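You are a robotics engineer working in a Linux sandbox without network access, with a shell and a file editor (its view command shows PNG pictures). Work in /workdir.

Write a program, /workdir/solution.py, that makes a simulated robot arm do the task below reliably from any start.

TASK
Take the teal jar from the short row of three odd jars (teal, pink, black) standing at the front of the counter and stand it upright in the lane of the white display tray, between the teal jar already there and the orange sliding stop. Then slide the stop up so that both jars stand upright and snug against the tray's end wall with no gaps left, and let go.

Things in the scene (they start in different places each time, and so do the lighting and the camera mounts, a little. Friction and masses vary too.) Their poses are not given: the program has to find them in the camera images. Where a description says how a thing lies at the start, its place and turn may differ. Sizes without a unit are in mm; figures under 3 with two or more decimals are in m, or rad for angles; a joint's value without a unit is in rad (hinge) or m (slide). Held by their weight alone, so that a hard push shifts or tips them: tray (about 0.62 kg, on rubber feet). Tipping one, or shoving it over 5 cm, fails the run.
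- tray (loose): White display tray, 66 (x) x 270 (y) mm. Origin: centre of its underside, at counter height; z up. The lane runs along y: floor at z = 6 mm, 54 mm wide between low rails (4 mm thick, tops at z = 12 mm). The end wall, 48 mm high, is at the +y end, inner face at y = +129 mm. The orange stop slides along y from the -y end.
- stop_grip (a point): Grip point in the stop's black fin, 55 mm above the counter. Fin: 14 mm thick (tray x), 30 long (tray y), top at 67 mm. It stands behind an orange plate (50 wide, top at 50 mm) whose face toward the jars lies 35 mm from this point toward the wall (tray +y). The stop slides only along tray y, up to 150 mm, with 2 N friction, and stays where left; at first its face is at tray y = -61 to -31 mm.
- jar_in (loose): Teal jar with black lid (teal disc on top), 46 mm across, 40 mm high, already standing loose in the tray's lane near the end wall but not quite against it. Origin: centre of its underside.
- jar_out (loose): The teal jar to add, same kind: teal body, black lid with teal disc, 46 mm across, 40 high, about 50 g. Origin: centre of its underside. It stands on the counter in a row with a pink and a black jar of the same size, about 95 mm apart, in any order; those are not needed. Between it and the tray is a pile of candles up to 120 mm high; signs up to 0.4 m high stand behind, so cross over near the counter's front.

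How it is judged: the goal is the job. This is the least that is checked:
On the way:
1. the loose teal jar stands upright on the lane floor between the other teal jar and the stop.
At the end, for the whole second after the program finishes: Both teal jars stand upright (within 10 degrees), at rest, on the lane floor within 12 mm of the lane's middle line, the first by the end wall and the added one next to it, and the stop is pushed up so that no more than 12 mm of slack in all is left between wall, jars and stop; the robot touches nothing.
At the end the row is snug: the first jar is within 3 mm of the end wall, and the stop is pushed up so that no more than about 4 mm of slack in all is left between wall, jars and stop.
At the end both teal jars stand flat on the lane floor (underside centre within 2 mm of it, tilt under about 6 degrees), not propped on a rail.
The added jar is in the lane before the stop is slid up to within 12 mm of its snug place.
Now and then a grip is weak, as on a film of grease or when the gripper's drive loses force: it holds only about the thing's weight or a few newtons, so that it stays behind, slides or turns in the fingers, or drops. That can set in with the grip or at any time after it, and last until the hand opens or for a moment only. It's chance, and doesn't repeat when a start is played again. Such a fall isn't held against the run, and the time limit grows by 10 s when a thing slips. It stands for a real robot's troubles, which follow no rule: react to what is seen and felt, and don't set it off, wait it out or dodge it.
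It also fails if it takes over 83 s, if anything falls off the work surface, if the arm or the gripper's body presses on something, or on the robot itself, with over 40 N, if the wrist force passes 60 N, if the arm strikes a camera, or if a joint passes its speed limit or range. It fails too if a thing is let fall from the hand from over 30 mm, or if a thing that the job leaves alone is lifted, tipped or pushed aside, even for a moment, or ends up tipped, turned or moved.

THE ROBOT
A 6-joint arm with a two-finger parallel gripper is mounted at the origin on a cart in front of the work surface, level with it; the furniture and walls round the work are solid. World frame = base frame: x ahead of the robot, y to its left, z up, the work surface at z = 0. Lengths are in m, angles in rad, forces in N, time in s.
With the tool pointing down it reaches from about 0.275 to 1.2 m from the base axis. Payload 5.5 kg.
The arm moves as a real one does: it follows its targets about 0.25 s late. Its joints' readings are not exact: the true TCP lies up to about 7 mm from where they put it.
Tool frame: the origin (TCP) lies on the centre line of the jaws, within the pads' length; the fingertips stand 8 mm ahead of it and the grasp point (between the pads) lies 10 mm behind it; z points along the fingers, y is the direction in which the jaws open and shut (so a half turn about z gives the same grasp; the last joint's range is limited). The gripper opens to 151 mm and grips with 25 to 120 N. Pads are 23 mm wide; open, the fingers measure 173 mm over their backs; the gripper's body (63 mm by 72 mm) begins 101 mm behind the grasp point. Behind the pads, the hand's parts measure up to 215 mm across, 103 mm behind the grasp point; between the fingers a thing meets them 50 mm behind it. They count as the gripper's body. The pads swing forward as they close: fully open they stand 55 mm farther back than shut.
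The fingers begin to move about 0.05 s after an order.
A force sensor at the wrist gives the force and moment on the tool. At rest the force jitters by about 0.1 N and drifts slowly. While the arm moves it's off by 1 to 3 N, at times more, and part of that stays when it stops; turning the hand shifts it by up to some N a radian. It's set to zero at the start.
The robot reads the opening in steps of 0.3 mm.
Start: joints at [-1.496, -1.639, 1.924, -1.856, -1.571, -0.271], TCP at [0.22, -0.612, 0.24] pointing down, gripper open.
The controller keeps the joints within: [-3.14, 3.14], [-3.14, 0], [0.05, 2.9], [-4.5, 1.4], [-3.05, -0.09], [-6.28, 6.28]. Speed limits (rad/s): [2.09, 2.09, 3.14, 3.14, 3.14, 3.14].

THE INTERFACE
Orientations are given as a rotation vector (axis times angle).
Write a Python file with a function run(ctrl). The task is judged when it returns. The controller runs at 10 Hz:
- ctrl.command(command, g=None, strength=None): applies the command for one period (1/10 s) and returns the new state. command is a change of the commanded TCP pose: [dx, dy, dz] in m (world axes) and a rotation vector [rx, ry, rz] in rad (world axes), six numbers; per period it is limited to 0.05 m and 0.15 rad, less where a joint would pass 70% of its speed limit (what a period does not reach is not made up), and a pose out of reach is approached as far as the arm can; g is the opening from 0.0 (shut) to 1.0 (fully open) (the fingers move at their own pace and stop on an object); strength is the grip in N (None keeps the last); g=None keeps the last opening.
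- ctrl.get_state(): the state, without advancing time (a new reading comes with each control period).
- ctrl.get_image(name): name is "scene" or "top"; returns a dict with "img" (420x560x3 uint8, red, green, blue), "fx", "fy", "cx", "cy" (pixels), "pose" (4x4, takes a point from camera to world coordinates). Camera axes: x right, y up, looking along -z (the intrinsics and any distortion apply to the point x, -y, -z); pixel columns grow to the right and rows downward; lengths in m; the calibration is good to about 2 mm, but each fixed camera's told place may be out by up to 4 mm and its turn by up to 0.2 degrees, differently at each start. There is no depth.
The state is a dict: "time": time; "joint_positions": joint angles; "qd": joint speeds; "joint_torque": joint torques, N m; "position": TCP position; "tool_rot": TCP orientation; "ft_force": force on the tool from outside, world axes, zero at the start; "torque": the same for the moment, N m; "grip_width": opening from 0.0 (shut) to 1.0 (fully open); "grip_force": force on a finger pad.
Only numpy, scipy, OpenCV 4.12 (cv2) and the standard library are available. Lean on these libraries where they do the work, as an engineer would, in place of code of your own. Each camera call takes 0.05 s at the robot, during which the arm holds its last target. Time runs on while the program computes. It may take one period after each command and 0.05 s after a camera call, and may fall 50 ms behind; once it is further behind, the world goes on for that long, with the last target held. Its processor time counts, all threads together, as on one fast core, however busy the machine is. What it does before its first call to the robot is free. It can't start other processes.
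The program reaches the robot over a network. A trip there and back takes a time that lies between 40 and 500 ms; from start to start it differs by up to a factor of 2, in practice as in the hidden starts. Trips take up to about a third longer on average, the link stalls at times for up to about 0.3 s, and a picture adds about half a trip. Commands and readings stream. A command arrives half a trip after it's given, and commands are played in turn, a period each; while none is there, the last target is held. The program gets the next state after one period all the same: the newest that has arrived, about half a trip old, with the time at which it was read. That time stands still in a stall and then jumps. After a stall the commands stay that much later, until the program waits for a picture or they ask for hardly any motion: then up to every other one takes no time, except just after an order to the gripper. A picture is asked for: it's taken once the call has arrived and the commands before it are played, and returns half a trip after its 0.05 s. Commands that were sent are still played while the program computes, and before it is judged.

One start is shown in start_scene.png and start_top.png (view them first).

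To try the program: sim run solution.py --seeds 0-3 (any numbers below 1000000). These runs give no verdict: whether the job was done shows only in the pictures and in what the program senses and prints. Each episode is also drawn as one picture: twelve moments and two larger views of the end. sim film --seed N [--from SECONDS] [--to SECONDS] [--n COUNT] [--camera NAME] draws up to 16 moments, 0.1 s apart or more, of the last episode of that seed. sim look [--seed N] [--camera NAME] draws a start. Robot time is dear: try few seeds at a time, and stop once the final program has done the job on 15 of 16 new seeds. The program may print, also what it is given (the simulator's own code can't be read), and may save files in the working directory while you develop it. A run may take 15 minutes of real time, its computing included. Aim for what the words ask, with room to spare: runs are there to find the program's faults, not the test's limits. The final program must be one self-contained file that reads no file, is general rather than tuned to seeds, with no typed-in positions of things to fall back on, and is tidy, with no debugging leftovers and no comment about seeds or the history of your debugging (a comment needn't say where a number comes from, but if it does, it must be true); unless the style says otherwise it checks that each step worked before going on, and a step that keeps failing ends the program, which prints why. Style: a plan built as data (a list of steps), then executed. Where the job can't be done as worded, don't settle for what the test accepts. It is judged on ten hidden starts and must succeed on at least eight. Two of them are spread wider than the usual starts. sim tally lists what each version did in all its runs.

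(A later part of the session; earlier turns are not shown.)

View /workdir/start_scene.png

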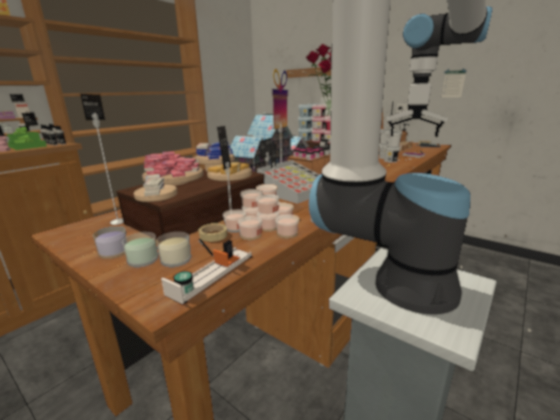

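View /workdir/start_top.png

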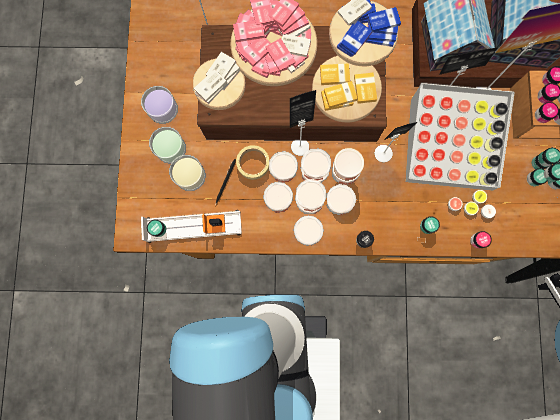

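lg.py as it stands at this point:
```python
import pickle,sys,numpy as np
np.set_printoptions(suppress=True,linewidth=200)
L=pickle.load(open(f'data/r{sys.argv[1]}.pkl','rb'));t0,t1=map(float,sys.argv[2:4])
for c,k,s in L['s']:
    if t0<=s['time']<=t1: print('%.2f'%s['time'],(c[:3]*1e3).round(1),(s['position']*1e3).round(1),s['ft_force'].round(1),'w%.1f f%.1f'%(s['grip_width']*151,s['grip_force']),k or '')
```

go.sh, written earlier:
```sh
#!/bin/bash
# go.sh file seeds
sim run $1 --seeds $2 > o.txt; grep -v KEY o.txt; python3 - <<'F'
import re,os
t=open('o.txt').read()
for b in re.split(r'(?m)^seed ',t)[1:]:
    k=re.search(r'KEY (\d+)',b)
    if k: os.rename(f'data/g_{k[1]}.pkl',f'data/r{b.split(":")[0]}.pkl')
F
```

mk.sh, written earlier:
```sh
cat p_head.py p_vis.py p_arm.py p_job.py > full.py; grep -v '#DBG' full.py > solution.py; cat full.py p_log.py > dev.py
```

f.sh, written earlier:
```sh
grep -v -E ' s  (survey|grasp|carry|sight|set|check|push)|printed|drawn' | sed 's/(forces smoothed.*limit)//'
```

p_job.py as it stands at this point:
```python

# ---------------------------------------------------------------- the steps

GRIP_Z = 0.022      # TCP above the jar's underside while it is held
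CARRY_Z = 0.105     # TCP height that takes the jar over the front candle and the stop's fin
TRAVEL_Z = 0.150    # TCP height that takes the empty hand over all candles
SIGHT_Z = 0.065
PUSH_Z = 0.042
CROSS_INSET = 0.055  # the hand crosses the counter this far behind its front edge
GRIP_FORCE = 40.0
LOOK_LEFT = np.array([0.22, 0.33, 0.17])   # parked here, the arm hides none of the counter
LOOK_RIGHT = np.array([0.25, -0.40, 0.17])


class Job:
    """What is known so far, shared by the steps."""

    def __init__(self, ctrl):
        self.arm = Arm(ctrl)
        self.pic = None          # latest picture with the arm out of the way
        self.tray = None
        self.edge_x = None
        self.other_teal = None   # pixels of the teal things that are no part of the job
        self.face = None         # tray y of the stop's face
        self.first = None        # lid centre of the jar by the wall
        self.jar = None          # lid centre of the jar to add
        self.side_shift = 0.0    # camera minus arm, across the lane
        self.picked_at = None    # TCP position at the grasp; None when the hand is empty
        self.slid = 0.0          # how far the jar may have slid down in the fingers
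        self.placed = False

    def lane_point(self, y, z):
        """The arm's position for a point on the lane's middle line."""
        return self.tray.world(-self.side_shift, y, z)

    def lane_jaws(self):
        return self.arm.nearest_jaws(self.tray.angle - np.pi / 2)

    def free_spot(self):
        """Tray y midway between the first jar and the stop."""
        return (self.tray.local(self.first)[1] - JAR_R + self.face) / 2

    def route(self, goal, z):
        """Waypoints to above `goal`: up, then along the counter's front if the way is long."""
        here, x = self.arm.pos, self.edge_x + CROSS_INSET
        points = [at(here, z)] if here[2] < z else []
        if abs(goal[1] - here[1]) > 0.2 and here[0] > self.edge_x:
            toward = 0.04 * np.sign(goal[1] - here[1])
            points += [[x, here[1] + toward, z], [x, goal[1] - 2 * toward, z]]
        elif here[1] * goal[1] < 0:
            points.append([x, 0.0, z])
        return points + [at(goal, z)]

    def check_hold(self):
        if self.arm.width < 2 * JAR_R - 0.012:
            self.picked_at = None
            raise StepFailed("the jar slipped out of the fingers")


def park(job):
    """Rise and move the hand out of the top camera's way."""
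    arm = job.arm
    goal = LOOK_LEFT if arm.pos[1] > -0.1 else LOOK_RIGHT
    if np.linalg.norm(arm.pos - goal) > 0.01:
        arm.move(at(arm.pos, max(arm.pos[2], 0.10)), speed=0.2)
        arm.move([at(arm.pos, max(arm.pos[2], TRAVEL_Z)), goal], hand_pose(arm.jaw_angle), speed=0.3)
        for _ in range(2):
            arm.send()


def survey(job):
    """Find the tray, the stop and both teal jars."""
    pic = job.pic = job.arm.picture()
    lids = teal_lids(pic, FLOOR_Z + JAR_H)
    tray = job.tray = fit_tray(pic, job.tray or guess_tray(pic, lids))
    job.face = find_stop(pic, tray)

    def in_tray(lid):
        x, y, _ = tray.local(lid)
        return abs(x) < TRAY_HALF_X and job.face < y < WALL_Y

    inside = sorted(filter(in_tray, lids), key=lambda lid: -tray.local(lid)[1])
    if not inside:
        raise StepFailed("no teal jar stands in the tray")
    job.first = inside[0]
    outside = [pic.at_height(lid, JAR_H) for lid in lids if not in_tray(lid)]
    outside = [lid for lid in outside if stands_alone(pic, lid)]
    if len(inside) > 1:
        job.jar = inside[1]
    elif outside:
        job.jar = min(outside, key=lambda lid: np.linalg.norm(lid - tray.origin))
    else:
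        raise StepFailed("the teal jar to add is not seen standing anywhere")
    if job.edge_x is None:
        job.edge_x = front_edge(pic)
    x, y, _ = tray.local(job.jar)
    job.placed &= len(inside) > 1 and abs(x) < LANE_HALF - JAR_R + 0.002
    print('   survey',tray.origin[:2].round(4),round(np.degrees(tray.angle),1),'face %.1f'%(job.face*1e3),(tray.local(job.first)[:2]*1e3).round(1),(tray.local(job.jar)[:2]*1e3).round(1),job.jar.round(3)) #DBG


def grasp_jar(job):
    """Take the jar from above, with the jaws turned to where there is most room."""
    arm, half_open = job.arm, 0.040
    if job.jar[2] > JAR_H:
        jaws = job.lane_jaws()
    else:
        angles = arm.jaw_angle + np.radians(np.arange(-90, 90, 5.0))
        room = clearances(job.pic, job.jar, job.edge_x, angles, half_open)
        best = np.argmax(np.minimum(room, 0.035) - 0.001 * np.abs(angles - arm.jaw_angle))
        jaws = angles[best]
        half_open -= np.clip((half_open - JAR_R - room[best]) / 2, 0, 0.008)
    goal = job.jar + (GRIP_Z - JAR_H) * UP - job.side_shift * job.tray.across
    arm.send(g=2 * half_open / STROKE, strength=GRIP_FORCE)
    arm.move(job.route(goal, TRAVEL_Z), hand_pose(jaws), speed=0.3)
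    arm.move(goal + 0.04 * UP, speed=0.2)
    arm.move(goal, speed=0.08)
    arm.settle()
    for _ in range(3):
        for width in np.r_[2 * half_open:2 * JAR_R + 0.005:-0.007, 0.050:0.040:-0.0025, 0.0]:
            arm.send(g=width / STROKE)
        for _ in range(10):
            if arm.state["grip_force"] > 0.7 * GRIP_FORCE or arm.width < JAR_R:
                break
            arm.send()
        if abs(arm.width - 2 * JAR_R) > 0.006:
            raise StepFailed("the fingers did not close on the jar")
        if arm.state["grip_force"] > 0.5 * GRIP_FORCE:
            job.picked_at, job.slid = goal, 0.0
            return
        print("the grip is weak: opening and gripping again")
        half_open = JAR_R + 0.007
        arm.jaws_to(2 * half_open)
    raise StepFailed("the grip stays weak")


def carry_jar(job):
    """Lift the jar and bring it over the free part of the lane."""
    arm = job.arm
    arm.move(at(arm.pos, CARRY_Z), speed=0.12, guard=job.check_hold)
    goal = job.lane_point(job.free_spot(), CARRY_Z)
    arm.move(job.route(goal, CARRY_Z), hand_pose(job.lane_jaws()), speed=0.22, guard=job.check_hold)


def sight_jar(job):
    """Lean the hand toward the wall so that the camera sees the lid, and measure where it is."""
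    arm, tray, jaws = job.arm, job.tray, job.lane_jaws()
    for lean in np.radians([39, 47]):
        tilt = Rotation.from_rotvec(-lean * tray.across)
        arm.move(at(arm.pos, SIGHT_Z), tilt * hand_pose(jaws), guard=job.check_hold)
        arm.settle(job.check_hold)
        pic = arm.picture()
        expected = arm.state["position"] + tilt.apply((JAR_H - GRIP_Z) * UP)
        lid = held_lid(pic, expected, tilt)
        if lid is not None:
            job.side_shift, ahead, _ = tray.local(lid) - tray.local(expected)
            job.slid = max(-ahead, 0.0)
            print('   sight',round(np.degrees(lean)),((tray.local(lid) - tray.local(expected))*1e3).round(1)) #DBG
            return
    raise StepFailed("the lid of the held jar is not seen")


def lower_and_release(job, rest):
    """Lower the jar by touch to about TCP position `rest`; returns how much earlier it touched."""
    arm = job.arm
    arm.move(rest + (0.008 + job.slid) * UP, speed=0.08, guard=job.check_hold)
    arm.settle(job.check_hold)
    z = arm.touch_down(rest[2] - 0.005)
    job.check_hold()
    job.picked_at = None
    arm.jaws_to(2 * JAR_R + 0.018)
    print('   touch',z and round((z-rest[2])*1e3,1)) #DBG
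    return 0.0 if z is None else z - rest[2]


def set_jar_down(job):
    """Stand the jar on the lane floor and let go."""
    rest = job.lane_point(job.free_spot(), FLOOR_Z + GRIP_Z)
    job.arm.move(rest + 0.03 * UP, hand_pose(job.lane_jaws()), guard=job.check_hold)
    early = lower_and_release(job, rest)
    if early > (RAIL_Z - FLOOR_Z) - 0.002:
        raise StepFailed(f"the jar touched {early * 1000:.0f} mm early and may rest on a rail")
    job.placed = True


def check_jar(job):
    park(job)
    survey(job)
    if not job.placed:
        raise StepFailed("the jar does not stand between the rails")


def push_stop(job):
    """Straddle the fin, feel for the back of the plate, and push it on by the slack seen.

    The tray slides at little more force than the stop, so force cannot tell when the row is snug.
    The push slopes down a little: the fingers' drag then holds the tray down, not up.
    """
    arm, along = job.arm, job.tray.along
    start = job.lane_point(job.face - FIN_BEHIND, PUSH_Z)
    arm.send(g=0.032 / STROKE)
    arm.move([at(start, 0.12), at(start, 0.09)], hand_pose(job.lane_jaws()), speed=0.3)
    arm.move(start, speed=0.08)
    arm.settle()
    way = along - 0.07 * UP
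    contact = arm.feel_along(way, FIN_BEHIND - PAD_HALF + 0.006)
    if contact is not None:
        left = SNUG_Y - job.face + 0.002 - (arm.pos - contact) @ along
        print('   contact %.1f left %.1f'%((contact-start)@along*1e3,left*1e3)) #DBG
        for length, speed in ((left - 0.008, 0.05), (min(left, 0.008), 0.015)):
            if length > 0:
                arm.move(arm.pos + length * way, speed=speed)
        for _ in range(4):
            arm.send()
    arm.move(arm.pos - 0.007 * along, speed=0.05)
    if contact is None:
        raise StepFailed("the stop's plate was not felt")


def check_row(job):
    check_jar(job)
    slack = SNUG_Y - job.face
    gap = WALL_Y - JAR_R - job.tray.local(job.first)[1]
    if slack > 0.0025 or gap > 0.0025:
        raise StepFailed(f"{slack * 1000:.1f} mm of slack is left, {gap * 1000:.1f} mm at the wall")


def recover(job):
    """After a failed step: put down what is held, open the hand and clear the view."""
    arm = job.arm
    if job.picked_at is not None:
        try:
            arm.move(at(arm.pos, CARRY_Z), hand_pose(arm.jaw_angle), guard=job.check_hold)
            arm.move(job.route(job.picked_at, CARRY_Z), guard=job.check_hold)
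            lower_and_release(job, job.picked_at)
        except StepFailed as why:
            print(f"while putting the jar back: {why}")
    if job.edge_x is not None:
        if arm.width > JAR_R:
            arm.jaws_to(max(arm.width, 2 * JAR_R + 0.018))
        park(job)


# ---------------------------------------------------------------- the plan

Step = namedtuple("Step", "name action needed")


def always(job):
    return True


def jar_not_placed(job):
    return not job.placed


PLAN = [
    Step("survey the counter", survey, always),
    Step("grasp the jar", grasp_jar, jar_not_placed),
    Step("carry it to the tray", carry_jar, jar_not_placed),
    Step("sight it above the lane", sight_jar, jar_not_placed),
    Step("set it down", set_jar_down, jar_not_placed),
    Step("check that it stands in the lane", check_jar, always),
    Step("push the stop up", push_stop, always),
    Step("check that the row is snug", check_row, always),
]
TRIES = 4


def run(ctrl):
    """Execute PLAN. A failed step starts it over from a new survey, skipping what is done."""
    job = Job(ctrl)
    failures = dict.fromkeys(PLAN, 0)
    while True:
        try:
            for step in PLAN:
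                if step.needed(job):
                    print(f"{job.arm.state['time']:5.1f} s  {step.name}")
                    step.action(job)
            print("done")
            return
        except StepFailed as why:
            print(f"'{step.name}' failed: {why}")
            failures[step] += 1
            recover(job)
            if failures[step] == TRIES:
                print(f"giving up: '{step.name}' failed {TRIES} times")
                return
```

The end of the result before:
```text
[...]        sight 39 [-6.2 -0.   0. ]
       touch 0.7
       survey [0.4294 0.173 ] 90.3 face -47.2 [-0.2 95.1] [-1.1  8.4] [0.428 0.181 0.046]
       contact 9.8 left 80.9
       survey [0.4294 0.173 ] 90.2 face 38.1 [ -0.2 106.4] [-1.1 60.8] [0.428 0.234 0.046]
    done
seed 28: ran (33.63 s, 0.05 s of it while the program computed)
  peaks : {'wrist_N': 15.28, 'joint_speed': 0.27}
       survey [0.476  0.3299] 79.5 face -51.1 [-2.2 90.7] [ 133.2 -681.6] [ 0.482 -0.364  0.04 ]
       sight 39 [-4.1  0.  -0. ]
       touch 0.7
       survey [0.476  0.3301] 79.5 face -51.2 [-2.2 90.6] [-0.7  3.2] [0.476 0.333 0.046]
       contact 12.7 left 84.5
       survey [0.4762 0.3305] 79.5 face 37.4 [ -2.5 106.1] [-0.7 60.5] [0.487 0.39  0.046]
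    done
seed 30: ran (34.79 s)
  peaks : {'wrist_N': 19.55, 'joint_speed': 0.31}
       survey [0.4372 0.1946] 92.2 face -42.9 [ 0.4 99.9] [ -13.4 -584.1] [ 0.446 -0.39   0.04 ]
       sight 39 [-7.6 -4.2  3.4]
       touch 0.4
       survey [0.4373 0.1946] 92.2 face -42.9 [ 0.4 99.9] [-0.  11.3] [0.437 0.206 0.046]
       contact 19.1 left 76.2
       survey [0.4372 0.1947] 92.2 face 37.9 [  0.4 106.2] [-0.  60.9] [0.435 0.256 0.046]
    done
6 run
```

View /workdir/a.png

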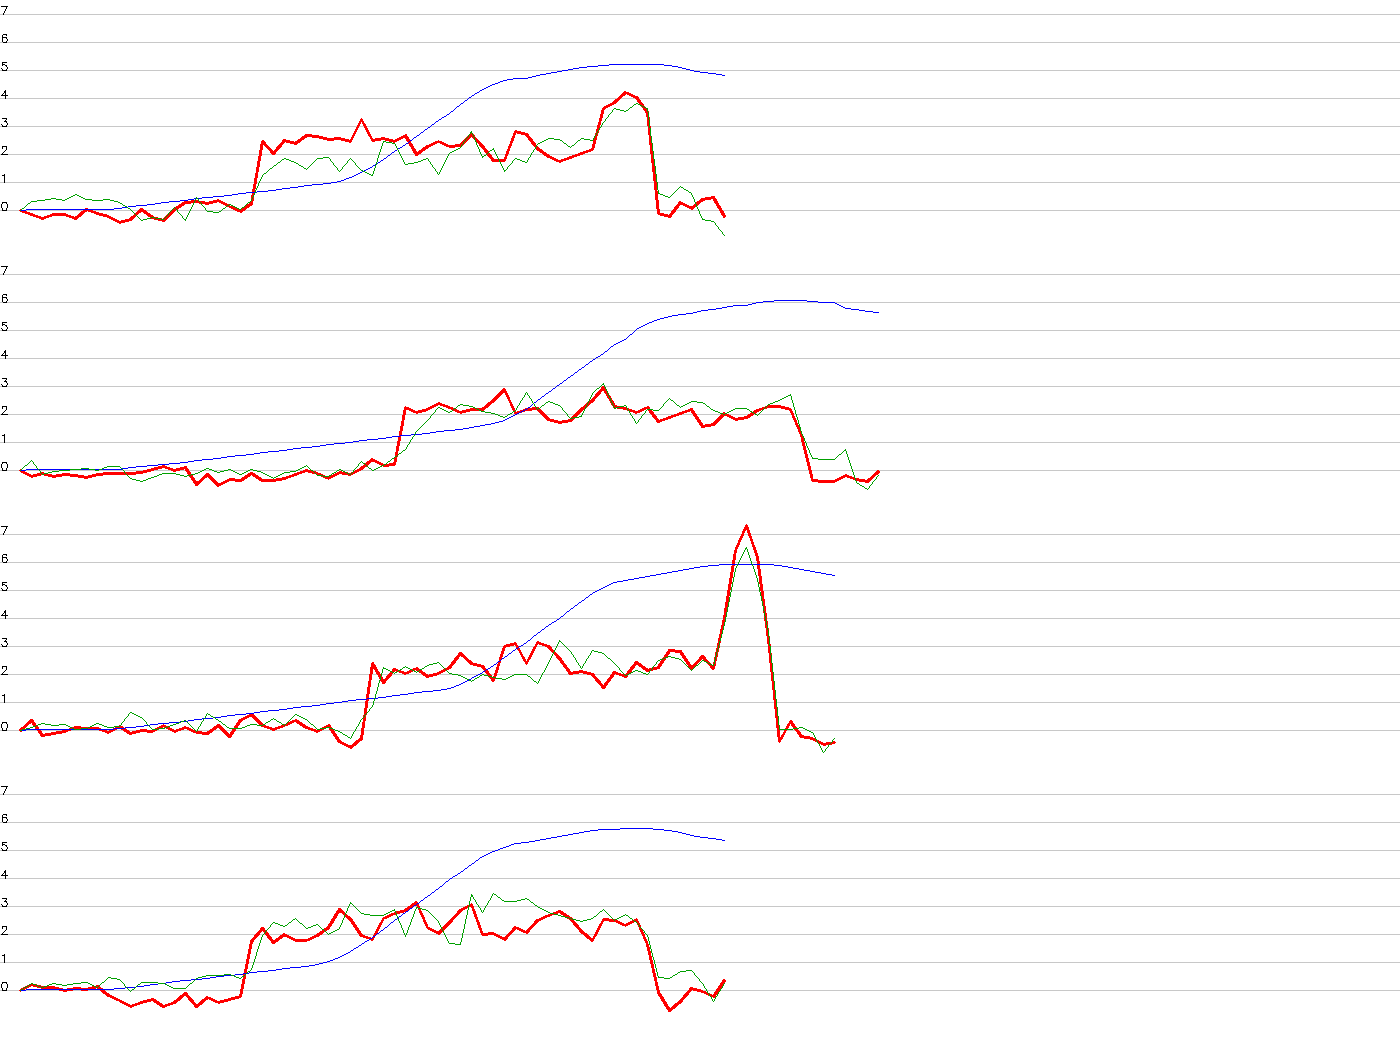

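```bash
cd /workdir; sed -i 's/job.face + 0.002 - /job.face + 0.003 - /' p_job.py; sh mk.sh; ./go.sh dev.py 40-51 | sh f.sh
```

```text
seed 40: ran (54.94 s)
  peaks : {'wrist_N': 15.64, 'joint_speed': 0.32}
       survey [0.4654 0.2386] 79.8 face -50.0 [  0.6 100.4] [  78.9 -690.9] [ 0.421 -0.455  0.04 ]
       sight 39 [ -8.1 -10.7   8.7]
       touch 4.8
    'set it down' failed: the jar touched 5 mm early and may rest on a rail
       survey [0.4654 0.2386] 79.8 face -50.0 [  0.6 100.4] [1.  7.2] [0.468 0.246 0.046]
       sight 39 [-7.4 -1.2  1. ]
       touch None
       survey [0.4654 0.2386] 79.8 face -50.0 [  0.6 100.4] [-0.2 13.4] [0.468 0.252 0.046]
       contact 23.2 left 83.6
       survey [0.4657 0.24  ] 79.9 face 37.0 [  0.8 105.5] [-0.5 59.9] [0.476 0.299 0.046]
    done
seed 41: ran (33.22 s)
  peaks : {'wrist_N': 16.61, 'joint_speed': 0.35}
       survey [0.4441 0.1418] 81.4 face -46.2 [-2.5 93. ] [ 144.9 -536.5] [ 0.507 -0.41   0.04 ]
       sight 39 [-5.8 -1.3  1. ]
       touch -0.0
       survey [0.4441 0.1418] 81.4 face -46.2 [-2.4 93. ] [-0.7  8.3] [0.445 0.15  0.046]
       contact 15.7 left 81.2
       survey [0.4444 0.1432] 81.4 face 37.0 [ -2.6 105.8] [-0.7 59.9] [0.453 0.202 0.046]
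    done
seed 42: ran (34.91 s, 0.05 s of it while the program computed)
  peaks : {'wrist_N': 17.95, 'joint_speed': 0.31}
       survey [0.4802 0.1831] 94.6 face -50.5 [ -1.9 101.9] [  35.2 -447.8] [ 0.551 -0.26   0.04 ]
       sight 39 [-2.4 -1.2  1. ]
       touch 0.4
       survey [0.4802 0.1831] 94.6 face -50.5 [ -1.9 101.9] [ 0. 12.] [0.479 0.195 0.046]
       contact 17.4 left 84.7
       survey [0.4802 0.1837] 94.7 face 37.9 [ -2.1 106.8] [-0. 61.] [0.475 0.245 0.046]
    done
seed 43: ran (32.71 s)
  peaks : {'wrist_N': 22.65, 'joint_speed': 0.27}
       survey [0.4475 0.2613] 82.9 face -34.4 [-0.8 89.5] [ 165.4 -523.7] [ 0.547 -0.279  0.04 ]
       sight 39 [-4.  -0.5  0.4]
       touch 0.3
       survey [0.4475 0.2613] 82.9 face -34.4 [-0.8 89.5] [-0.4 12.7] [0.449 0.274 0.046]
       contact 15.2 left 68.9
       survey [0.4479 0.2632] 83.0 face 37.5 [ -1.  106.5] [-0.2 60.6] [0.455 0.323 0.046]
    done
seed 44: ran (32.59 s)
  peaks : {'wrist_N': 16.43, 'joint_speed': 0.33}
       survey [0.4502 0.1705] 100.8 face -35.5 [-2.1 99.6] [ -85.9 -343.6] [ 0.43  -0.183  0.04 ]
       sight 39 [ 0.4 -1.9  1.5]
       touch 0.9
       survey [0.4502 0.1705] 100.9 face -35.5 [-2.1 99.6] [-0.2 17.3] [0.447 0.187 0.046]
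       contact 15.7 left 70.4
       survey [0.45   0.1714] 101.0 face 37.7 [ -2.1 106. ] [ 0.2 60.5] [0.439 0.231 0.046]
    done
seed 45: ran (35.85 s, 0.05 s of it while the program computed)
  peaks : {'wrist_N': 16.77, 'joint_speed': 0.29}
       survey [0.4631 0.239 ] 97.2 face -59.5 [-0.8 98.2] [-130.3 -717.2] [ 0.423 -0.489  0.04 ]
       sight 39 [ 0.8 -3.1  2.5]
       touch 0.2
       survey [0.4631 0.2388] 97.2 face -59.4 [-0.8 98.3] [0.2 4. ] [0.463 0.243 0.046]
       contact 19.0 left 93.6
       survey [0.4631 0.2402] 97.3 face 37.3 [ -0.8 105.8] [ 0.1 60.3] [0.456 0.3   0.046]
    done
seed 46: ran (33.16 s)
  peaks : {'wrist_N': 17.88, 'joint_speed': 0.3}
       survey [0.4537 0.2299] 99.3 face -32.6 [-1.7 92.5] [ -56.4 -467.1] [ 0.474 -0.24   0.04 ]
       sight 39 [-2.7 -4.   3.3]
       touch 0.7
       survey [0.4537 0.2299] 99.3 face -32.6 [-1.6 92.5] [ 0.6 13.7] [0.452 0.244 0.046]
       contact 18.9 left 67.6
       survey [0.4537 0.2305] 99.4 face 37.0 [ -2.  105.8] [ 0.3 60.5] [0.444 0.29  0.046]
    done
seed 47: ran (33.2 s)
  peaks : {'wrist_N': 14.06, 'joint_speed': 0.28}
       survey [0.4549 0.3253] 80.9 face -60.5 [ 1.7 90.9] [ 101.4 -641.8] [ 0.454 -0.324  0.04 ]
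       sight 39 [ 0.1  1.3 -1. ]
       touch 0.9
       survey [0.455  0.3253] 80.9 face -60.5 [ 1.7 90.9] [-0.9  0.6] [0.454 0.326 0.046]
       contact 13.6 left 94.9
       survey [0.4554 0.3274] 81.1 face 37.8 [  2.3 106.4] [-0.7 60.8] [0.464 0.388 0.046]
    done
seed 48: ran (33.86 s)
  peaks : {'wrist_N': 16.91, 'joint_speed': 0.26}
       survey [0.4397 0.2946] 94.5 face -38.4 [-0.1 99.9] [  -8.5 -571.8] [ 0.476 -0.276  0.04 ]
       sight 39 [-2.4 -4.2  3.4]
       touch 0.7
       survey [0.4396 0.2946] 94.5 face -38.4 [ 0.  99.9] [ 0.2 15. ] [0.439 0.31  0.046]
       contact 19.6 left 73.2
       survey [0.4396 0.2963] 94.6 face 37.3 [-1.000e-01  1.063e+02] [ 0.2 60.6] [0.435 0.357 0.046]
    done
seed 49: ran (34.13 s)
  peaks : {'wrist_N': 13.0, 'joint_speed': 0.26}
       survey [0.457  0.2939] 92.8 face -47.9 [ 0.5 87.4] [  11.7 -537.7] [ 0.495 -0.243  0.04 ]
       sight 39 [-1.4 -2.2  1.8]
       touch 0.8
       survey [0.4569 0.2954] 92.8 face -49.4 [ 0.5 85.9] [0.1 2.7] [0.457 0.298 0.046]
       contact 17.7 left 84.0
       survey [0.4569 0.2973] 92.9 face 37.2 [  0.5 106.3] [ 0.2 60.7] [0.454 0.358 0.046]
    done
seed 50: ran (34.9 s)
  peaks : {'wrist_N': 18.29, 'joint_speed': 0.29}
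       survey [0.4738 0.2143] 100.9 face -39.9 [-1.5 95.7] [-123.8 -462.5] [ 0.44  -0.263  0.04 ]
       sight 39 [-9.3 -2.5  2. ]
       touch 0.9
       survey [0.4738 0.2143] 100.9 face -39.9 [-1.4 95.7] [ 0.2 12.5] [0.472 0.227 0.046]
       contact 16.7 left 73.4
       survey [0.4736 0.2156] 100.9 face 37.5 [ -1.7 105.8] [ 0.2 60.3] [0.462 0.275 0.046]
    done
seed 51: ran (33.82 s)
  peaks : {'wrist_N': 15.05, 'joint_speed': 0.27}
       survey [0.4367 0.2915] 85.5 face -56.9 [ 1.8 94. ] [  30.2 -522.3] [ 0.426 -0.232  0.04 ]
       sight 39 [-4.6 -1.5  1.2]
       touch 1.1
       survey [0.4367 0.2916] 85.6 face -57.1 [ 1.8 93.8] [-0.5  2.7] [0.436 0.294 0.046]
       contact 14.9 left 91.2
       survey [0.437  0.2927] 85.6 face 37.2 [  2.  106.1] [-0.5 60.5] [0.441 0.353 0.046]
    done
12 run
```

```bash
cd /workdir; python3 lg.py 40 4.5 38 | awk 'NR%3==0' | cut -c1-110; python3 -c "
import pickle,cv2,numpy as np
L=pickle.load(open('data/r40.pkl','rb'))
T=[r['img'] for n,k,r in L['i'] if n=='top']
z=lambda i:cv2.resize(i,None,fx=5,fy=5,interpolation=cv2.INTER_CUBIC)
cv2.imwrite('a.png',np.vstack([np.hstack([z(t[190:260,120:260]) for t in T[k:k+2]]) for k in (0,2,4)])[...,::-1])"
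```

View /workdir/a.png

```text
4.73 [0. 0. 0.] [ 421.2 -455.4   22. ] [ 0.5 -0.4 -0.1] w49.4 f0.0 {'g': np.float64(0.2814569536423841)}
5.06 [0. 0. 3.] [ 421.4 -455.7   22.4] [ 0.2 -0.1  4.6] w44.1 f41.3 
5.36 [ 0.   0.  11.9] [ 421.2 -455.3   22.8] [-0.1 -0.3 -0.6] w44.1 f41.0 
5.66 [ 0.   0.  11.9] [ 421.2 -455.2   37.6] [-0.4  0.1  0.2] w44.1 f41.0 
5.96 [0. 0. 3.] [ 421.3 -455.5   69.1] [-0.1  0.8  0.1] w43.6 f46.2 
6.26 [ 3.1 16.   0. ] [ 421.4 -455.5   96.2] [-0.3 -0.2 -0.2] w43.6 f46.2 
6.56 [ 0.  21.7  0. ] [ 424.2 -440.5  104. ] [-0.5 -1.1 -0.3] w43.6 f46.2 
6.86 [ 0.  21.7  0. ] [ 428.8 -389.9  105.2] [ 0.2 -2.2 -1.2] w43.6 f46.2 
7.16 [ 0.  21.7  0. ] [ 429.7 -326.3  105.4] [-2.7 -1.1 -0.7] w43.6 f46.2 
7.46 [ 0.  21.7  0. ] [ 430.  -261.3  105.4] [-2.1 -1.1  0.1] w43.6 f46.2 
7.73 [ 0.  21.7  0. ] [ 430.1 -201.5  105.3] [ 0.4  0.8 -1.4] w43.6 f46.2 
8.04 [ 0.  21.7  0. ] [ 430.2 -134.6  105.1] [ 0.4 -0.9 -0.7] w43.6 f46.2 
8.34 [ 0.  21.7  0. ] [430.3 -69.4 105.1] [ 0.2 -0.4 -0.4] w43.6 f46.2 
8.66 [ 0.  21.7  0. ] [430.3  -0.8 105. ] [-0.5 -1.3 -0.4] w43.6 f46.3 
8.96 [ 0.  21.7  0. ] [430.3  64.2 105. ] [-0.5  0.4  0.5] w43.6 f46.3 
9.22 [ 9.5 19.6  0. ] [430.3 122.  105.1] [-0.4 -1.6  0.3] w43.6 f46.3 
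9.56 [2.4 4.9 0. ] [442.6 190.8 105.5] [-0.7 -0.9 -1. ] w43.6 f46.3 
9.83 [ 0.   0.  -4.3] [460.3 234.1 105.4] [ 0.4 -1.   0.6] w43.6 f46.3 
10.16 [ 0.   0.  -5.7] [466.6 249.8 100.7] [ 0.6 -1.  -0.1] w43.6 f46.4 
10.44 [ 0.   0.  -2.9] [466.1 250.5  87.2] [0.  2.  0.3] w43.6 f46.4 
10.75 [0. 0. 0.] [466.2 250.7  71.7] [ 0.6  0.6 -1. ] w43.6 f46.4 
11.03 [0. 0. 0.] [467.3 251.8  65.8] [ 0.  -0.3 -0.6] w43.6 f46.4 
11.36 [0. 0. 0.] [467.7 252.1  65. ] [ 0.2  0.1 -0.6] w43.6 f46.4 
11.98 [ 0.9 -0.2 -0.8] [467.8 252.1  64.9] [-0.1  0.1 -1. ] w43.6 f46.4 
12.29 [ 1.1 -0.2 -1. ] [468.2 251.7  63.7] [ 0.6  1.1 -0.8] w43.6 f46.4 
12.60 [ 0.6 -0.1 -0.5] [469.6 250.3  60. ] [ 0.1  0.3 -0.8] w43.6 f46.4 
12.89 [ 0.   0.  -2.8] [472.6 249.9  57.4] [ 0.4 -0.9 -0.5] w43.6 f46.4 
13.18 [ 0.   0.  -1.4] [475.2 250.4  56.3] [-1.1 -0.  -1.1] w43.6 f46.4 
13.49 [0. 0. 0.] [475.6 250.6  49.6] [ 0.1 -0.8 -0.4] w43.6 f46.4 
13.80 [0. 0. 0.] [475.7 250.7  47. ] [-0.3 -0.6 -0.5] w43.6 f46.4 
14.10 [ 0.   0.  -0.1] [475.7 250.7  46.6] [-0.3 -0.5 -0.2] w43.6 f46.4 
14.39 [ 0.   0.  -0.5] [475.7 250.7  45.3] [-0.1 -0.3 -0.4] w43.6 f46.4 
14.70 [ 0.   0.  -0.2] [475.7 250.7  44.4] [ 0.2 -0.4 -0.8] w43.6 f46.4 
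14.97 [ 0.   0.  -0.3] [475.7 250.7  43.4] [ 0.1 -0.5 -0.6] w43.6 f46.4 
15.30 [ 0.   0.  -0.3] [475.7 250.7  42.3] [ 0.2 -0.3 -0.7] w43.6 f46.4 
15.60 [ 0.   0.  -0.3] [475.7 250.7  41.4] [-0.1 -0.3 -0.3] w43.6 f46.4 
15.89 [ 0.   0.  -0.3] [475.7 250.7  40.3] [-0.2 -0.4 -0.6] w43.6 f46.4 
16.20 [ 0.   0.  -0.3] [475.7 250.7  39.3] [-0.3 -0.4 -0.2] w43.6 f46.4 
16.49 [ 0.   0.  -0.4] [475.7 250.7  38.3] [-0.1 -0.1 -0.2] w43.6 f46.4 
16.79 [ 0.   0.  -0.3] [475.7 250.7  37.3] [ 0.4 -0.2 -0.4] w43.6 f46.4 
17.10 [ 0.   0.  -0.3] [475.7 250.7  36.3] [ 0.3 -0.3 -0.4] w43.6 f46.4 
17.39 [ 0.   0.  -0.4] [475.7 250.7  35.3] [-0.1 -0.2  0. ] w43.6 f46.4 
17.68 [ 0.   0.  -0.4] [475.7 250.7  34.3] [ 0.1 -0.4 -0.2] w43.6 f46.4 
17.98 [ 0.   0.  -0.3] [475.7 250.7  33.3] [ 0.1 -0.6 -0.5] w43.6 f46.4 
18.30 [0.  0.  1.7] [476.2 250.7  32.7] [-1.6 -1.2  9.3] w43.9 f47.4 
18.60 [0. 0. 0.] [476.2 250.8  32.3] [ 0.  -0.8 -0.4] w50.0 f0.0 
18.90 [0.  0.  4.2] [475.8 250.7  32.7] [ 0.2 -0.2 -0.2] w64.0 f0.0 
19.18 [ 0.   0.  16.8] [475.7 250.7  34. ] [ 0.2 -0.6 -1.2] w64.0 f0.0 
19.50 [0.  0.  4.2] [475.9 250.7  56.9] [ 0.7 -0.1  0.8] w64.0 f0.0 
19.72 [ 0.   0.  21.7] [476.3 250.8  82.3] [0.4 0.4 0.4] w64.0 f0.0 
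20.09 [-27.6   8.6   2.2] [475.7 250.9 118.3] [ 0.7 -0.5 -0.4] w64.0 f0.0 
20.40 [-27.6   8.6   2.2] [433.8 264.6 149.5] [ 1.5 -0.3 -0.5] w64.0 f0.0 
20.68 [-20.7   6.4   1.6] [361.  288.  159.3] [-0.3  0.5 -0.3] w64.0 f0.0 
21.00 [0. 0. 0.] [276.7 314.4 166.1] [ 0.8  0.2 -0.3] w64.0 f0.0 
21.62 [ 6.4 -2.1 -0.5] [220.9 329.8 169.9] [ 0.3 -0.2 -0.1] w64.0 f0.0 
21.82 [25.6 -8.6 -2. ] [220.2 329.9 170. ] [ 0.2 -0.1 -0.1] w79.3 f0.0 
22.22 [25.6 -8.6 -2. ] [237.5 324.3 168.7] [-0.9 -0.3  0.4] w79.9 f0.0 
22.52 [25.6 -8.6 -2. ] [290.4 307.7 164.8] [ 1.1 -1.3 -0.3] w79.9 f0.0 
22.83 [ 6.4 -2.1 -0.5] [366.1 282.7 159.2] [-0.5 -0.4 -1.5] w79.9 f0.0 
23.15 [  0.    0.  -12.3] [440.  257.3 153.4] [1.  0.  1.3] w79.9 f0.0 
23.45 [  0.    0.  -12.3] [470.8 246.1 146.3] [ 0.4 -1.   1.4] w79.9 f0.0 
23.74 [ 0.   0.  -1.7] [475.6 244.5 117.4] [0.5 1.1 0.3] w79.9 f0.0 
24.05 [ 0.   0.  -6.7] [475.7 244.2  80.4] [-0.   0.6 -0.4] w79.9 f0.0 
24.35 [ 0.  0. -5.] [475.7 244.2  65.1] [ 0.7 -0.4  0.5] w79.9 f0.0 
24.62 [0. 0. 0.] [475.8 244.2  50. ] [-0.3 -0.5 -0.3] w79.9 f0.0 
24.95 [0. 0. 0.] [475.6 244.2  33.2] [ 0.3 -0.1  0.1] w79.9 f0.0 
25.24 [0. 0. 0.] [475.6 244.2  28.6] [ 0.  -0.5  0.3] w79.9 f0.0 
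25.53 [0. 0. 0.] [475.6 244.2  28.1] [ 0.1 -0.8  0. ] w79.9 f0.0 {'g': np.float64(0.43708609271523174)}
25.85 [0. 0. 0.] [475.6 244.2  28. ] [-0.  -0.7  0.1] w63.4 f0.0 {'g': np.float64(0.33112582781456956)}
26.15 [0. 0. 0.] [475.6 244.2  28. ] [-0.  -0.7  0.2] w48.1 f0.0 {'g': np.float64(0.2814569536423841)}
26.45 [0.  0.  2.7] [476.  244.2  28.3] [-0.9 -0.8  5.2] w44.1 f40.3 
26.74 [ 0.  0. 11.] [475.5 244.1  28.5] [-0.1 -0.2 -0.8] w45.3 f12.9 
27.03 [ 0.  0. 11.] [475.5 244.1  40.5] [-0.1 -1.4 -1.6] w45.3 f12.8 
27.35 [0.  0.  2.7] [475.8 244.2  70.8] [-0.5 -0.3 -0.9] w45.3 f12.8 
27.62 [0.  1.6 0. ] [475.9 244.2  94.4] [-0.4 -1.  -0.1] w45.3 f12.8 
27.95 [ 0.   0.  -2.9] [475.7 246.8 103.9] [ 0.2  0.1 -0.6] w45.3 f12.8 
28.25 [ 0.   0.  -5.7] [475.6 249.8 103.3] [-0.5 -0.7 -0.1] w45.3 f12.8 
28.55 [ 0.   0.  -4.3] [474.5 249.6  92.1] [-1.7 -0.6  0.4] w45.3 f12.8 
28.83 [0. 0. 0.] [473.8 249.   76.8] [-1.   0.9 -0.7] w45.3 f12.8 
29.15 [0. 0. 0.] [475.  250.2  66.6] [ 0.5 -0.1 -0.4] w45.3 f12.8 
29.45 [0. 0. 0.] [475.6 250.7  65.1] [-0.5 -0.2 -0.6] w45.3 f12.8 
29.88 [-0.   0.  -0.5] [475.8 250.7  65. ] [-0.2 -0.5 -0.3] w45.3 f12.8 
30.40 [-0.1  0.  -1. ] [475.7 250.7  64.8] [ 0.4 -0.3 -0.8] w45.3 f12.8 
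30.70 [-0.1  0.  -0.8] [474.8 250.2  62.7] [ 0.5 -0.  -0.7] w45.3 f12.8 
31.02 [ 0.   0.  -1.7] [473.3 249.4  58.7] [-1.2 -0.   0.9] w45.3 f12.8 
31.31 [ 0.   0.  -5.2] [474.  250.   57.3] [ 0.1 -1.3  0.3] w45.3 f12.8 
31.61 [0. 0. 0.] [475.  250.6  52.5] [ 0.4 -0.5  0.1] w45.3 f12.8 
31.92 [0. 0. 0.] [475.  250.8  41. ] [ 0.5 -0.8 -0.5] w45.3 f12.8 
32.21 [0. 0. 0.] [475.  250.8  37.6] [ 0.2  0.4 -0.5] w45.3 f12.8 
32.50 [ 0.   0.  -0.1] [475.1 250.8  37.2] [-0.1  0.1 -0.2] w45.3 f12.8 
32.79 [ 0.   0.  -0.5] [475.1 250.8  36. ] [-0.2 -0.1 -0.2] w45.3 f12.8 
33.11 [ 0.   0.  -0.2] [475.1 250.8  35.1] [ 0.1 -0.1 -0.2] w45.3 f12.8 
33.41 [ 0.   0.  -0.3] [475.1 250.8  34. ] [-0.2 -0.  -0.1] w45.3 f12.8 
33.70 [ 0.   0.  -0.2] [475.1 250.8  33.1] [-0.2 -0.  -0.4] w45.3 f12.8 
34.02 [ 0.   0.  -0.3] [475.1 250.8  32. ] [-0.1 -0.1 -0.1] w45.3 f12.8 
34.31 [ 0.   0.  -0.3] [475.1 250.8  31. ] [ 0.1 -0.3 -0.1] w45.3 f12.8 
34.56 [ 0.   0.  -0.3] [475.1 250.8  30.2] [ 0.  -0.2 -0.3] w45.3 f12.8 
34.89 [ 0.   0.  -0.8] [475.1 250.8  29.2] [-0.1 -0.3 -0.3] w45.3 f12.8 
35.22 [ 0.   0.  -0.2] [475.1 250.8  28.3] [-0.3 -0.1  0.8] w45.3 f12.9 
35.52 [ 0.   0.  -0.3] [475.2 250.9  27.3] [-0.5  0.1  1.6] w45.3 f12.8 
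35.80 [ 0.   0.  -0.3] [475.2 250.8  26.5] [-0.4 -0.   1.9] w45.3 f12.8 
36.12 [ 0.   0.  -0.4] [475.2 250.8  25.4] [-0.4  0.   1.5] w45.3 f12.8 
36.42 [ 0.   0.  -0.2] [475.2 250.8  24.5] [-0.3  0.1  1.6] w45.3 f12.8 
36.71 [ 0.   0.  -0.4] [475.2 250.8  23.6] [-0.4 -0.1  1.8] w45.3 f12.8 
37.02 [0. 0. 0.] [475.2 250.8  22.7] [-0.2 -0.1  1.5] w45.3 f12.8 {'g': 0.423841059602649}
37.31 [0. 0. 0.] [475.2 250.8  21.8] [-0.2 -0.3  0.1] w63.4 f0.0 
37.60 [ 0.   0.  14.7] [475.1 250.8  21.6] [-0.  -0.4  0.1] w64.0 f0.0 
37.92 [0.  0.  9.8] [475.  250.8  35.9] [-0.3  0.5 -0.8] w64.0 f0.0
```

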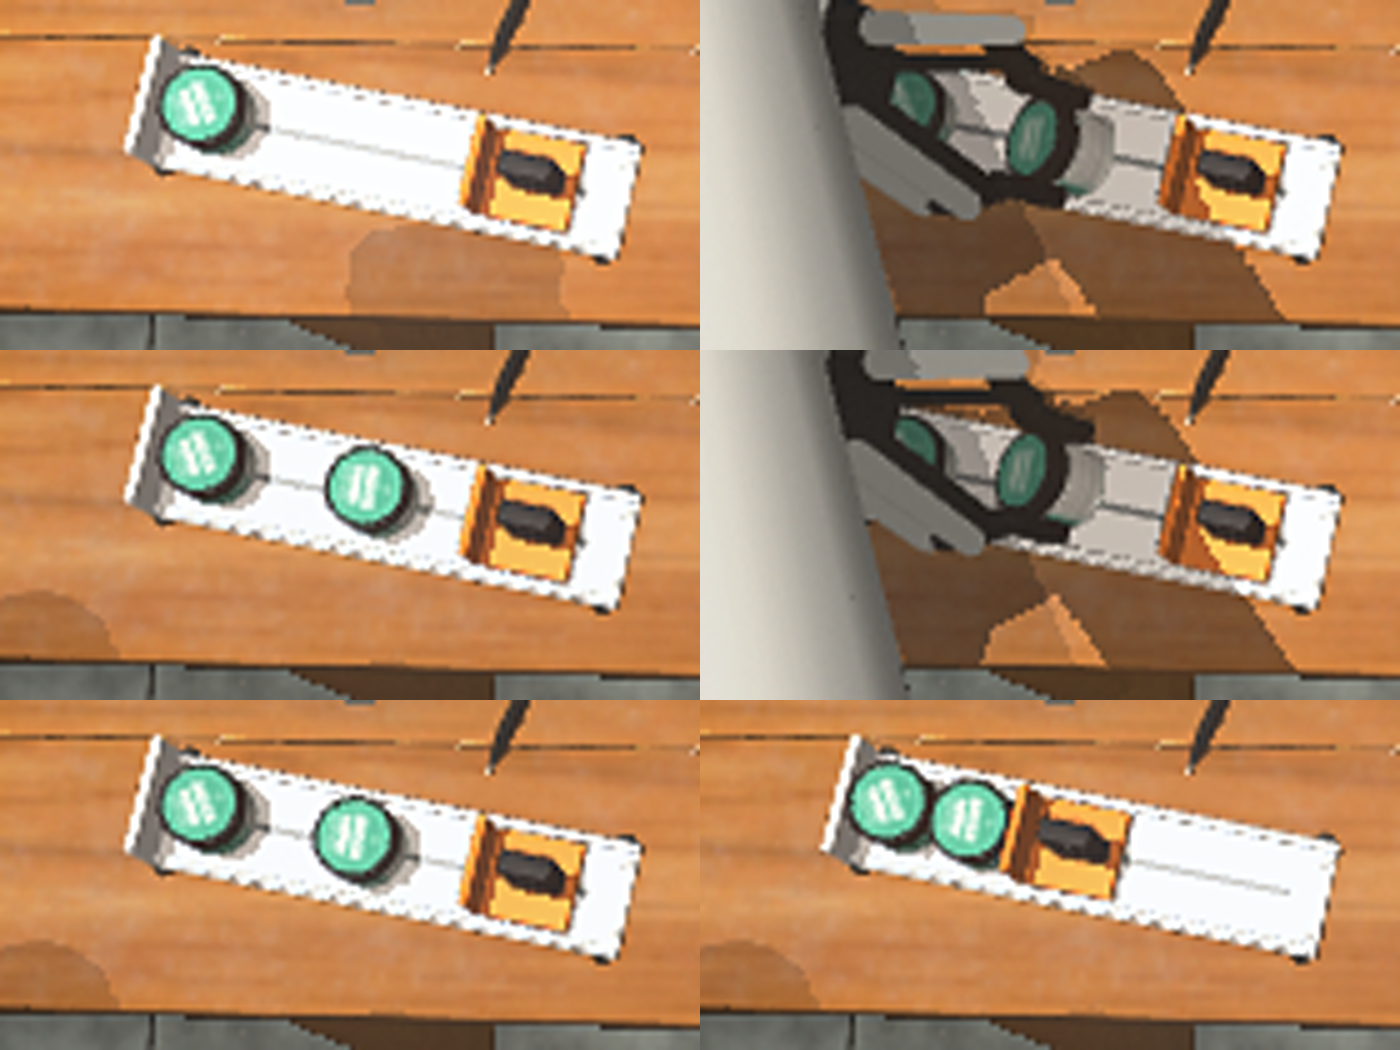

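```bash
cd /workdir; cat > p_inj.py <<'E'

_run0=run
def run(ctrl):
    st={'n':0,'held':False}
    class C:
        def get_state(s): return ctrl.get_state()
        def get_image(s,n): return ctrl.get_image(n)
        def command(s,c,**k):
            r=ctrl.get_state();p=r['position'];lean=np.degrees(np.arccos(-Rotation.from_rotvec(r['tool_rot']).apply([0,0,1])[2].clip(-1,1)))
            if st['n']==0 and r['grip_force']>20 and (COND): st['n']=1;print('   INJECT',p.round(3))
            if 0<st['n']<4: k['g']=.05/.151
            if st['n']==4: k['g']=0.
            if st['n']: st['n']+=1
            return ctrl.command(c,**k)
    _run0(C())
E
cat > inj.sh <<'E'
( cat full.py; sed "s/COND/$1/" p_inj.py; cat p_log.py ) > drop_test.py; ./go.sh drop_test.py $2 | grep -v -E ' s  (survey|grasp|carry|sight|set|check|push)|printed'| sed 's/(forces smoothed.*limit)//'
E
sh inj.sh "p[1]>-.3 and p[2]>.1" 45; sh inj.sh "p[1]>-.16 and p[2]>.1" 47;  sh inj.sh "lean>30" 48
```

```text
seed 45: ran (14.87 s)
  peaks : {'wrist_N': 7.3, 'joint_speed': 0.42}
       survey [0.4631 0.239 ] 97.2 face -59.5 [-0.8 98.2] [-130.3 -717.2] [ 0.423 -0.489  0.04 ]
       INJECT [ 0.44  -0.299  0.105]
    'carry it to the tray' failed: the jar slipped out of the fingers
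    'survey the counter' failed: the teal jar to add is not seen standing anywhere
    'survey the counter' failed: the teal jar to add is not seen standing anywhere
    'survey the counter' failed: the teal jar to add is not seen standing anywhere
    'survey the counter' failed: the teal jar to add is not seen standing anywhere
    giving up: 'survey the counter' failed 4 times
seed 45 drawn, picture: /workdir/pics/film_53_45.png
1 run
seed 47: stopped at 15.32 s: the force at the wrist passed 60 N (15.32 s)
  peaks : {'wrist_N': 65.16, 'joint_speed': 0.37}
       survey [0.4549 0.3253] 80.9 face -60.5 [ 1.7 90.9] [ 101.4 -641.8] [ 0.454 -0.324  0.04 ]
       INJECT [ 0.438 -0.153  0.105]
    'carry it to the tray' failed: the jar slipped out of the fingers
       survey [0.455  0.3253] 80.9 face -60.5 [ 1.7 90.9] [  45.5 -356.1] [ 0.444 -0.034  0.04 ]
seed 47 drawn, picture: /workdir/pics/film_54_47.png
1 run
seed 48: ran (35.15 s)
  peaks : {'wrist_N': 8.06, 'joint_speed': 0.26}
       survey [0.4397 0.2946] 94.5 face -38.4 [-0.1 99.9] [  -8.5 -571.8] [ 0.476 -0.276  0.04 ]
       sight 39 [-2.3 -3.3  2.7]
       touch None
       survey [0.4396 0.2946] 94.5 face -38.4 [ 0.  99.9] [-0.4 14.9] [0.438 0.309 0.046]
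       contact 19.5 left 73.1
       survey [0.4396 0.2963] 94.6 face 37.3 [  0.  106.1] [-0.4 60.5] [0.434 0.357 0.046]
    done
seed 48 drawn, picture: /workdir/pics/film_55_48.png
1 run
```

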